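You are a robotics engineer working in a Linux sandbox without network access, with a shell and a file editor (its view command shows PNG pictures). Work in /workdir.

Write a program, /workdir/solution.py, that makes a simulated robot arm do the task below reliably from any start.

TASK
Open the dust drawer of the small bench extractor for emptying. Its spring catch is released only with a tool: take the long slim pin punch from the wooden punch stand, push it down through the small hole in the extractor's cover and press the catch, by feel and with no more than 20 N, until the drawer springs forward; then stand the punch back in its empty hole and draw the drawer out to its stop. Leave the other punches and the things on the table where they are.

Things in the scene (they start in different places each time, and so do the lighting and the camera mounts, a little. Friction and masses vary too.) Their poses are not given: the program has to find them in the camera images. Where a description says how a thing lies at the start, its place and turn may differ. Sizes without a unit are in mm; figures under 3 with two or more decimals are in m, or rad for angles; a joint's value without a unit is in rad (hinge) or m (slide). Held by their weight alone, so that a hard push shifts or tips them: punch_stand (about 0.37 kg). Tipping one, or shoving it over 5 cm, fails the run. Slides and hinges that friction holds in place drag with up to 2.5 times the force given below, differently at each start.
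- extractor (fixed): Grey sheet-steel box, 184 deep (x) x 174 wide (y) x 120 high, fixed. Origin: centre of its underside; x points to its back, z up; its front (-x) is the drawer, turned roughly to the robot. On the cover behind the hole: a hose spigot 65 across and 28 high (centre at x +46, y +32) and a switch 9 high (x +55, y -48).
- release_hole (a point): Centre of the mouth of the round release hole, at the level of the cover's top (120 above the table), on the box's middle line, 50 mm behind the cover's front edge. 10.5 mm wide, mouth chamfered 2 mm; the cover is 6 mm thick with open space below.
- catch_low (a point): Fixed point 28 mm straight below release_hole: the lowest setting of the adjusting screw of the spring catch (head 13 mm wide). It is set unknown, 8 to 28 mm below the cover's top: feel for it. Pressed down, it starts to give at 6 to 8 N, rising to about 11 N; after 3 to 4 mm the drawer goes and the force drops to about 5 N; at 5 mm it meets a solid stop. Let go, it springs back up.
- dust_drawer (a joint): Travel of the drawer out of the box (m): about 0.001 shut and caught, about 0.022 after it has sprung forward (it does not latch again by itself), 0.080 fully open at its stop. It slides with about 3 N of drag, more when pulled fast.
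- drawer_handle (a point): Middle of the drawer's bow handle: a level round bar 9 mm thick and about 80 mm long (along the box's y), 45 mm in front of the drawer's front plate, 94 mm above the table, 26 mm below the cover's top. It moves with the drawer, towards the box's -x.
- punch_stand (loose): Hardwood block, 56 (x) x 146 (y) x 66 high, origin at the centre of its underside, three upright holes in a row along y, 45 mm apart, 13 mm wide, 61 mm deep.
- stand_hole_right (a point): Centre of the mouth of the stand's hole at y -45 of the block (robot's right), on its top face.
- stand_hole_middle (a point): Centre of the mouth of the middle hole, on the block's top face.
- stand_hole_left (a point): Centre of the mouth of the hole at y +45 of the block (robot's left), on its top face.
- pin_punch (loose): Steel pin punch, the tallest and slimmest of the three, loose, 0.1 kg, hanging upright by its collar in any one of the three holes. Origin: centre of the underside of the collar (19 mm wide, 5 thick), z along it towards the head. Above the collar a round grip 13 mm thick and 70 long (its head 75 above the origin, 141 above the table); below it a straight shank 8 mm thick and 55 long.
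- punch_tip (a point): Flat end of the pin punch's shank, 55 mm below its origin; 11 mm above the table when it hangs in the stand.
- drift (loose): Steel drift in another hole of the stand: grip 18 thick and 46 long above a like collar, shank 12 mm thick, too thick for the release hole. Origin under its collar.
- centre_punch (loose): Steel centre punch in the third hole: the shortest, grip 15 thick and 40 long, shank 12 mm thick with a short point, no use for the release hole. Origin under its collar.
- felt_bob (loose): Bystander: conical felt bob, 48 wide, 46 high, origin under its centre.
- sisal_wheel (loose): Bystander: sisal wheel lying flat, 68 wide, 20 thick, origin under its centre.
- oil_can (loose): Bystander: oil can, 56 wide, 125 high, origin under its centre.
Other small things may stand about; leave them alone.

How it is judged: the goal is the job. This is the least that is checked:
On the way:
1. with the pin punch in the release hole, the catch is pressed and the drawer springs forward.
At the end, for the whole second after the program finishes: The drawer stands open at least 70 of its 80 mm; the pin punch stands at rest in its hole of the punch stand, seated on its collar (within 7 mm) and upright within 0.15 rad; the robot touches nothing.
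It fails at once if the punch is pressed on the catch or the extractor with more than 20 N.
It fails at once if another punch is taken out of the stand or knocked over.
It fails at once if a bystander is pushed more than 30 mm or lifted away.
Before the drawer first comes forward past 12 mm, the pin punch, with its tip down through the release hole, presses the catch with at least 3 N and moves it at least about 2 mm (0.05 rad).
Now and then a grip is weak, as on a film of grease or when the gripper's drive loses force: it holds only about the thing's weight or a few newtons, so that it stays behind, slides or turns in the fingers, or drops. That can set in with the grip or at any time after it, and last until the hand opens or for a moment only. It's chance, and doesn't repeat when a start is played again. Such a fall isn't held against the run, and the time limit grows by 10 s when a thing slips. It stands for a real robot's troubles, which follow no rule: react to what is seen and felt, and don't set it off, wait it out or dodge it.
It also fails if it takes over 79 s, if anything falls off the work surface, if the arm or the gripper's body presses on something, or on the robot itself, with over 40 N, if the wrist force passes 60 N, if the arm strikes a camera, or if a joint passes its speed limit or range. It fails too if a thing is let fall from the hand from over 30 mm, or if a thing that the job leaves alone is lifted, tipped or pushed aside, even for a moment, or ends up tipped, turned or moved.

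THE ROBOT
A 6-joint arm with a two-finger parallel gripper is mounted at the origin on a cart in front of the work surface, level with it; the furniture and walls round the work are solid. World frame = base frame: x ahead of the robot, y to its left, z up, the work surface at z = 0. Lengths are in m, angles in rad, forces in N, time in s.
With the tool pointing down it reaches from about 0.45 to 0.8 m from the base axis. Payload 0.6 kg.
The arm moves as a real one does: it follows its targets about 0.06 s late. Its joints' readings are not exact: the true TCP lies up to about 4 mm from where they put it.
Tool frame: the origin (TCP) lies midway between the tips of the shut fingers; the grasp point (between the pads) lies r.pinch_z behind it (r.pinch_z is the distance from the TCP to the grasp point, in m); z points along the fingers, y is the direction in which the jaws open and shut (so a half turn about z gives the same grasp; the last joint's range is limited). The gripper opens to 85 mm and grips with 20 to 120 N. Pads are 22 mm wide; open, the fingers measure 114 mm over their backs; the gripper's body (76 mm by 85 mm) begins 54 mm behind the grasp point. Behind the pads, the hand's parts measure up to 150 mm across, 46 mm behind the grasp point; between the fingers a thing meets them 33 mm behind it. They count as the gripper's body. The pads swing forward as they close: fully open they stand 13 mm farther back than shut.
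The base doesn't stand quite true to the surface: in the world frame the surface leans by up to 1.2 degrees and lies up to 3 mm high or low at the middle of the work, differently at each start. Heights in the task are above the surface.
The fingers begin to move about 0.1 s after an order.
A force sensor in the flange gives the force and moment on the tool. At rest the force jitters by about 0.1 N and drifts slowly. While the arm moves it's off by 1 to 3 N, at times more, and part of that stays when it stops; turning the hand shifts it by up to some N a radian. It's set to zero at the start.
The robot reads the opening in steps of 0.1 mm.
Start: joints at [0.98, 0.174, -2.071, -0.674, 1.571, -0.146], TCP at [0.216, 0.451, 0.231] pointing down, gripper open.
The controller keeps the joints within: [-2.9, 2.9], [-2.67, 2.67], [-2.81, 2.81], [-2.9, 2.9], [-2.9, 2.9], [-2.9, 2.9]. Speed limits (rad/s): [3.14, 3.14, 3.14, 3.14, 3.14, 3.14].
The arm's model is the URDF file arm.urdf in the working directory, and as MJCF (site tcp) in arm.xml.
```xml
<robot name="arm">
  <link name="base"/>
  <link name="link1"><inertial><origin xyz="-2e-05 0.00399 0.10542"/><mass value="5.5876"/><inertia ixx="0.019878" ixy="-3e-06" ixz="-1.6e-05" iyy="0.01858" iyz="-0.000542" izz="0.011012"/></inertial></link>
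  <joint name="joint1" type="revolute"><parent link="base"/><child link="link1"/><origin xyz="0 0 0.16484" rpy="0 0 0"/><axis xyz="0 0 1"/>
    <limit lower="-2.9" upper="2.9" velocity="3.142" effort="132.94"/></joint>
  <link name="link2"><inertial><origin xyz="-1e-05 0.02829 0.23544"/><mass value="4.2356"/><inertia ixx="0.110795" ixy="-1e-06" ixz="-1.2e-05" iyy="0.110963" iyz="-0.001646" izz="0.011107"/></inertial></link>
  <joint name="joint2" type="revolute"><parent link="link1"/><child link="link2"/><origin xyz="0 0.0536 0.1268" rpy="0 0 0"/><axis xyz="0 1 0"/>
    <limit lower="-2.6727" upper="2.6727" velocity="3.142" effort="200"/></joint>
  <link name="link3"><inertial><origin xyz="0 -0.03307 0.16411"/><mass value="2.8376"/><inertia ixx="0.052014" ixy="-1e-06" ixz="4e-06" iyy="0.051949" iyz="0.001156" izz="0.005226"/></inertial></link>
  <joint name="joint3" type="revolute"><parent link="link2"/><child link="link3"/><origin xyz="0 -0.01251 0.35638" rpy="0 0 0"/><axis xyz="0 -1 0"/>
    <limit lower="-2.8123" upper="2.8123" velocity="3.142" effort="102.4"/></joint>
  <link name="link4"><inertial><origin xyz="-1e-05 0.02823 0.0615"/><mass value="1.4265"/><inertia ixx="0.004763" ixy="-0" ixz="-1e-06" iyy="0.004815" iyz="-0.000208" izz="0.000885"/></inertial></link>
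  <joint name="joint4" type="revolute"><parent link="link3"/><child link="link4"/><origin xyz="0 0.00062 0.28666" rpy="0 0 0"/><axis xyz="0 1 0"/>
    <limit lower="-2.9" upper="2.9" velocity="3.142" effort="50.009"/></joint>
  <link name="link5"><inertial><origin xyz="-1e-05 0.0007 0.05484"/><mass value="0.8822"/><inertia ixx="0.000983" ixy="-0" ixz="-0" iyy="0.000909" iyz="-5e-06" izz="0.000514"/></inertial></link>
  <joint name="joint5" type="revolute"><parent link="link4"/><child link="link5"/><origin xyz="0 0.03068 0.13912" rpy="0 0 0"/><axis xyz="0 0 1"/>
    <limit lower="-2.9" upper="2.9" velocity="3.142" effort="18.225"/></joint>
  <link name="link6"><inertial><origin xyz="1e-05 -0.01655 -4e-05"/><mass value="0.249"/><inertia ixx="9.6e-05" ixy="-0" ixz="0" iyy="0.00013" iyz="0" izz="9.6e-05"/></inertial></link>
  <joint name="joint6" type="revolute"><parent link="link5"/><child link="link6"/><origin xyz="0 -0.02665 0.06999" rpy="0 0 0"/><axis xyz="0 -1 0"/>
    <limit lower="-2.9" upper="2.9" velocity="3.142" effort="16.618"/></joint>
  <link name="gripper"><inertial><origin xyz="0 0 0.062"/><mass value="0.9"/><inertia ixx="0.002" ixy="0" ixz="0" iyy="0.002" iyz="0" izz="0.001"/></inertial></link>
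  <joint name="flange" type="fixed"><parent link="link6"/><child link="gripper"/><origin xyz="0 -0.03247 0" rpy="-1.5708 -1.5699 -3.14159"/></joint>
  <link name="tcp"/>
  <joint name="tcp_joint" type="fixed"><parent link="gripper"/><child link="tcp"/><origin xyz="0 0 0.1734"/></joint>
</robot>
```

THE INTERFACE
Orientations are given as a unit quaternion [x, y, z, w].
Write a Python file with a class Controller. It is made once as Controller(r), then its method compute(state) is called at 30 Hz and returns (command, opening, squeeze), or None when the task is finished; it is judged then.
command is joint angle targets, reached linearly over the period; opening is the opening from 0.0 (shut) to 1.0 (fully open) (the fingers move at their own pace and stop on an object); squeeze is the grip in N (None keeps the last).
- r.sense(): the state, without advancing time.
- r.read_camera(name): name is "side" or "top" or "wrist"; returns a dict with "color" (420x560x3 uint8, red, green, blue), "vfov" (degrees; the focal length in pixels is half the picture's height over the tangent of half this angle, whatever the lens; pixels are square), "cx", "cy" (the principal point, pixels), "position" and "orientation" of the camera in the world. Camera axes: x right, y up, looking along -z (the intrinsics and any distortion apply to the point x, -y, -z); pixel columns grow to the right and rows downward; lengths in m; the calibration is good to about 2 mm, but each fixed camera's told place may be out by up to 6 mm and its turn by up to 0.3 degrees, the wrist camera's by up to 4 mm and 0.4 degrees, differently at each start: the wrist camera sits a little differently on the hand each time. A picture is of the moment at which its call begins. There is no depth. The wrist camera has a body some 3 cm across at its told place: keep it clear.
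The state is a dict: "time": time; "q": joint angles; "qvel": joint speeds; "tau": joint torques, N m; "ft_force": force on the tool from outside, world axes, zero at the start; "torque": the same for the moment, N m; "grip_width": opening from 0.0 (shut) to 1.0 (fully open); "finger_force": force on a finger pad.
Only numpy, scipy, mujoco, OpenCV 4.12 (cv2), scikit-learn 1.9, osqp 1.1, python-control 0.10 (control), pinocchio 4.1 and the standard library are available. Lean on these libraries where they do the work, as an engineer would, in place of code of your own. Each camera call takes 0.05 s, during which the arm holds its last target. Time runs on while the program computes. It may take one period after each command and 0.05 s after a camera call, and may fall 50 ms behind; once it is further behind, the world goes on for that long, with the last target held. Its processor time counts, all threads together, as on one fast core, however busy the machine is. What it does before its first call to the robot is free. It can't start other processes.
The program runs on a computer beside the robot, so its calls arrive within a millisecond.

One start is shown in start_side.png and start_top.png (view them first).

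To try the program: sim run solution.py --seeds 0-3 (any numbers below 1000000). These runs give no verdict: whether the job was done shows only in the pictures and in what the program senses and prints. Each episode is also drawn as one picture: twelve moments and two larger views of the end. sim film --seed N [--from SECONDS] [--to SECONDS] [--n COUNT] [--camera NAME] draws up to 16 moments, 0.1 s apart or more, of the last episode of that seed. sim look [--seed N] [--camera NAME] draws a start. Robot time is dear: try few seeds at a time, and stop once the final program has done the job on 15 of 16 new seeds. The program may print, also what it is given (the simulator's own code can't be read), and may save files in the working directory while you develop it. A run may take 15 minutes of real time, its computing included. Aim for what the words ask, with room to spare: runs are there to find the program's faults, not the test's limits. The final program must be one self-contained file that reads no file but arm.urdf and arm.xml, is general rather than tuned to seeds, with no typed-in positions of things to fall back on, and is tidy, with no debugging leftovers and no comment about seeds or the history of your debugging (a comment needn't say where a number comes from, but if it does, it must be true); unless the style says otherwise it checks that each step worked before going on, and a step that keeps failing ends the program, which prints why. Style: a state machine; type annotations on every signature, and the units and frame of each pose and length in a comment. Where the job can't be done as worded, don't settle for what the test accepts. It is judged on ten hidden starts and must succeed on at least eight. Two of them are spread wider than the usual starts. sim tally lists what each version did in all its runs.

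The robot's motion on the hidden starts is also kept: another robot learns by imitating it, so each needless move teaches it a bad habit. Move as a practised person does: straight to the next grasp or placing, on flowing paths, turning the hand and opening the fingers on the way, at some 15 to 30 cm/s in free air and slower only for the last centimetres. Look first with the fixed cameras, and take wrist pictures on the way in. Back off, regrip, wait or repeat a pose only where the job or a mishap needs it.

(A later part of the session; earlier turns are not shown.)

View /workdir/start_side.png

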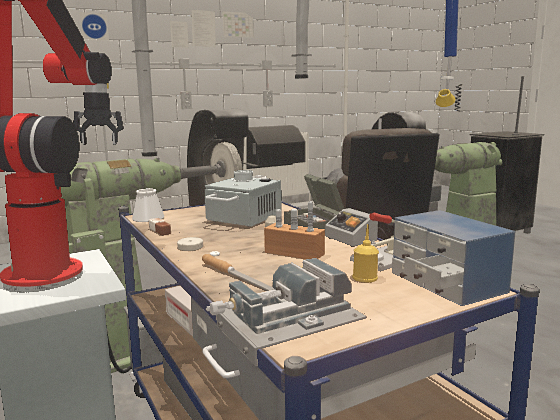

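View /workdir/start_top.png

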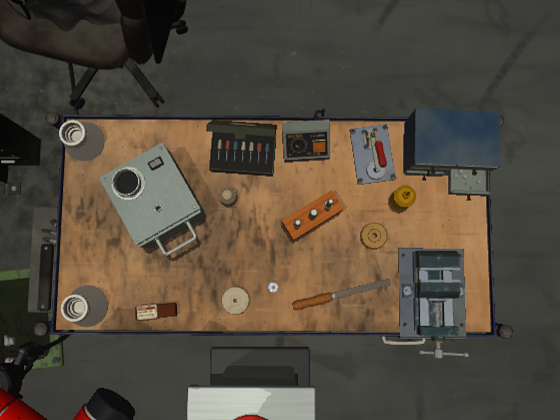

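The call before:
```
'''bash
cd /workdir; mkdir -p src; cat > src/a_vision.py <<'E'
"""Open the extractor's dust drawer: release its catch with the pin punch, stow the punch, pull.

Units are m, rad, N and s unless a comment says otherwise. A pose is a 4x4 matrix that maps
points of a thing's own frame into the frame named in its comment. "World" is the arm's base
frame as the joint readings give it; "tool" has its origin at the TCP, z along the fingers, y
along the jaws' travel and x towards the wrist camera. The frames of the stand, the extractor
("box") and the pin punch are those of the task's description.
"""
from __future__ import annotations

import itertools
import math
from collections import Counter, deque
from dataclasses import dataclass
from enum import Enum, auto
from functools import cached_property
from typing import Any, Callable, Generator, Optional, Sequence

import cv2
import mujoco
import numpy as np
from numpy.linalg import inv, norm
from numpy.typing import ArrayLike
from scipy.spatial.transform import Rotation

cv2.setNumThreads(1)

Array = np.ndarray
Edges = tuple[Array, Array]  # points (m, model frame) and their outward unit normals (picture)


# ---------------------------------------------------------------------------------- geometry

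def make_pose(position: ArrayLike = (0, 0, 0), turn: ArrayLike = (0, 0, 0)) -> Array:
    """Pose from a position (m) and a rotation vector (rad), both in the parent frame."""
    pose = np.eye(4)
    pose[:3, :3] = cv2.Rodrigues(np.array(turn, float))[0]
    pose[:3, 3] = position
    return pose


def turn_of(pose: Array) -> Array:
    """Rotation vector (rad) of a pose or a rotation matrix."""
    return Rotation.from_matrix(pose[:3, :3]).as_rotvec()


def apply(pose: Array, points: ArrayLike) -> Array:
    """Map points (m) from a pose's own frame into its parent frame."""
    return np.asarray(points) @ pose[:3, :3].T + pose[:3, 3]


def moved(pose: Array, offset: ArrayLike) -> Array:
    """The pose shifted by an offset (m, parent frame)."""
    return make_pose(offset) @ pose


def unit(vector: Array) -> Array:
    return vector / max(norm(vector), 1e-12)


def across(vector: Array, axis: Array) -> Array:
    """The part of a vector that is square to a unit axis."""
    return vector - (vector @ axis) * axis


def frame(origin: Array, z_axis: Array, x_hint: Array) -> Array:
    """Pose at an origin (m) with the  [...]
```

View /workdir/dev/m0.png

View /workdir/dev/m1.png

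```text
seed 0: ran (22.0 s)
  peaks (forces smoothed over 0.04 s; joint_speed as a share of its limit): {'wrist_N': 28.5, 'joint_speed': 0.31}
  printed:
    data/run_001.pkl
    hole 1 1
    gap 0.011784543325526932 39.747496247291565
    box [-0.0075766  -0.00089891  0.00509702] [ 0.00306523 -0.00668815  0.34789118] 0.0
    press 0.017429278402759818 10.0854325172971 6.961728314392007
    0.006
    0.018
    stand [-0.00246642  0.00042655  0.0002672 ]
    seat [ 5.16348476e-04  5.96720649e-05 -4.52216353e-05]
    0.021
    gap 0.007218032786885246
    pulled 0.07982958812677778
    0.07954434333468136
seed 1: ran (24.27 s)
  peaks (forces smoothed over 0.04 s; joint_speed as a share of its limit): {'wrist_N': 26.82, 'joint_speed': 0.36}
  printed:
    data/run_000.pkl
    hole 0 0
    gap 0.011784543325526932 39.9602347612381
    box [ 0.00470399 -0.0048006  -0.00211903] [ 0.00896491 -0.00090656  0.67747825] 0.0013144604056686022
    press 0.0271563163335546 11.131133711209184 6.316003404607445
    0.014631992991510965
    0.022000000000000002
    stand [-0.00203387  0.00047358 -0.00025637]
    seat [ 0.00017731 -0.00016459 -0.00012108]
    0.022000000000000002
    gap 0.007365339578454332
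    pulled 0.08044140204105009
    0.08
seed 0 drawn, picture: /workdir/pics/film_38_0.png
seed 1 drawn, picture: /workdir/pics/film_38_1.png
2 run
```

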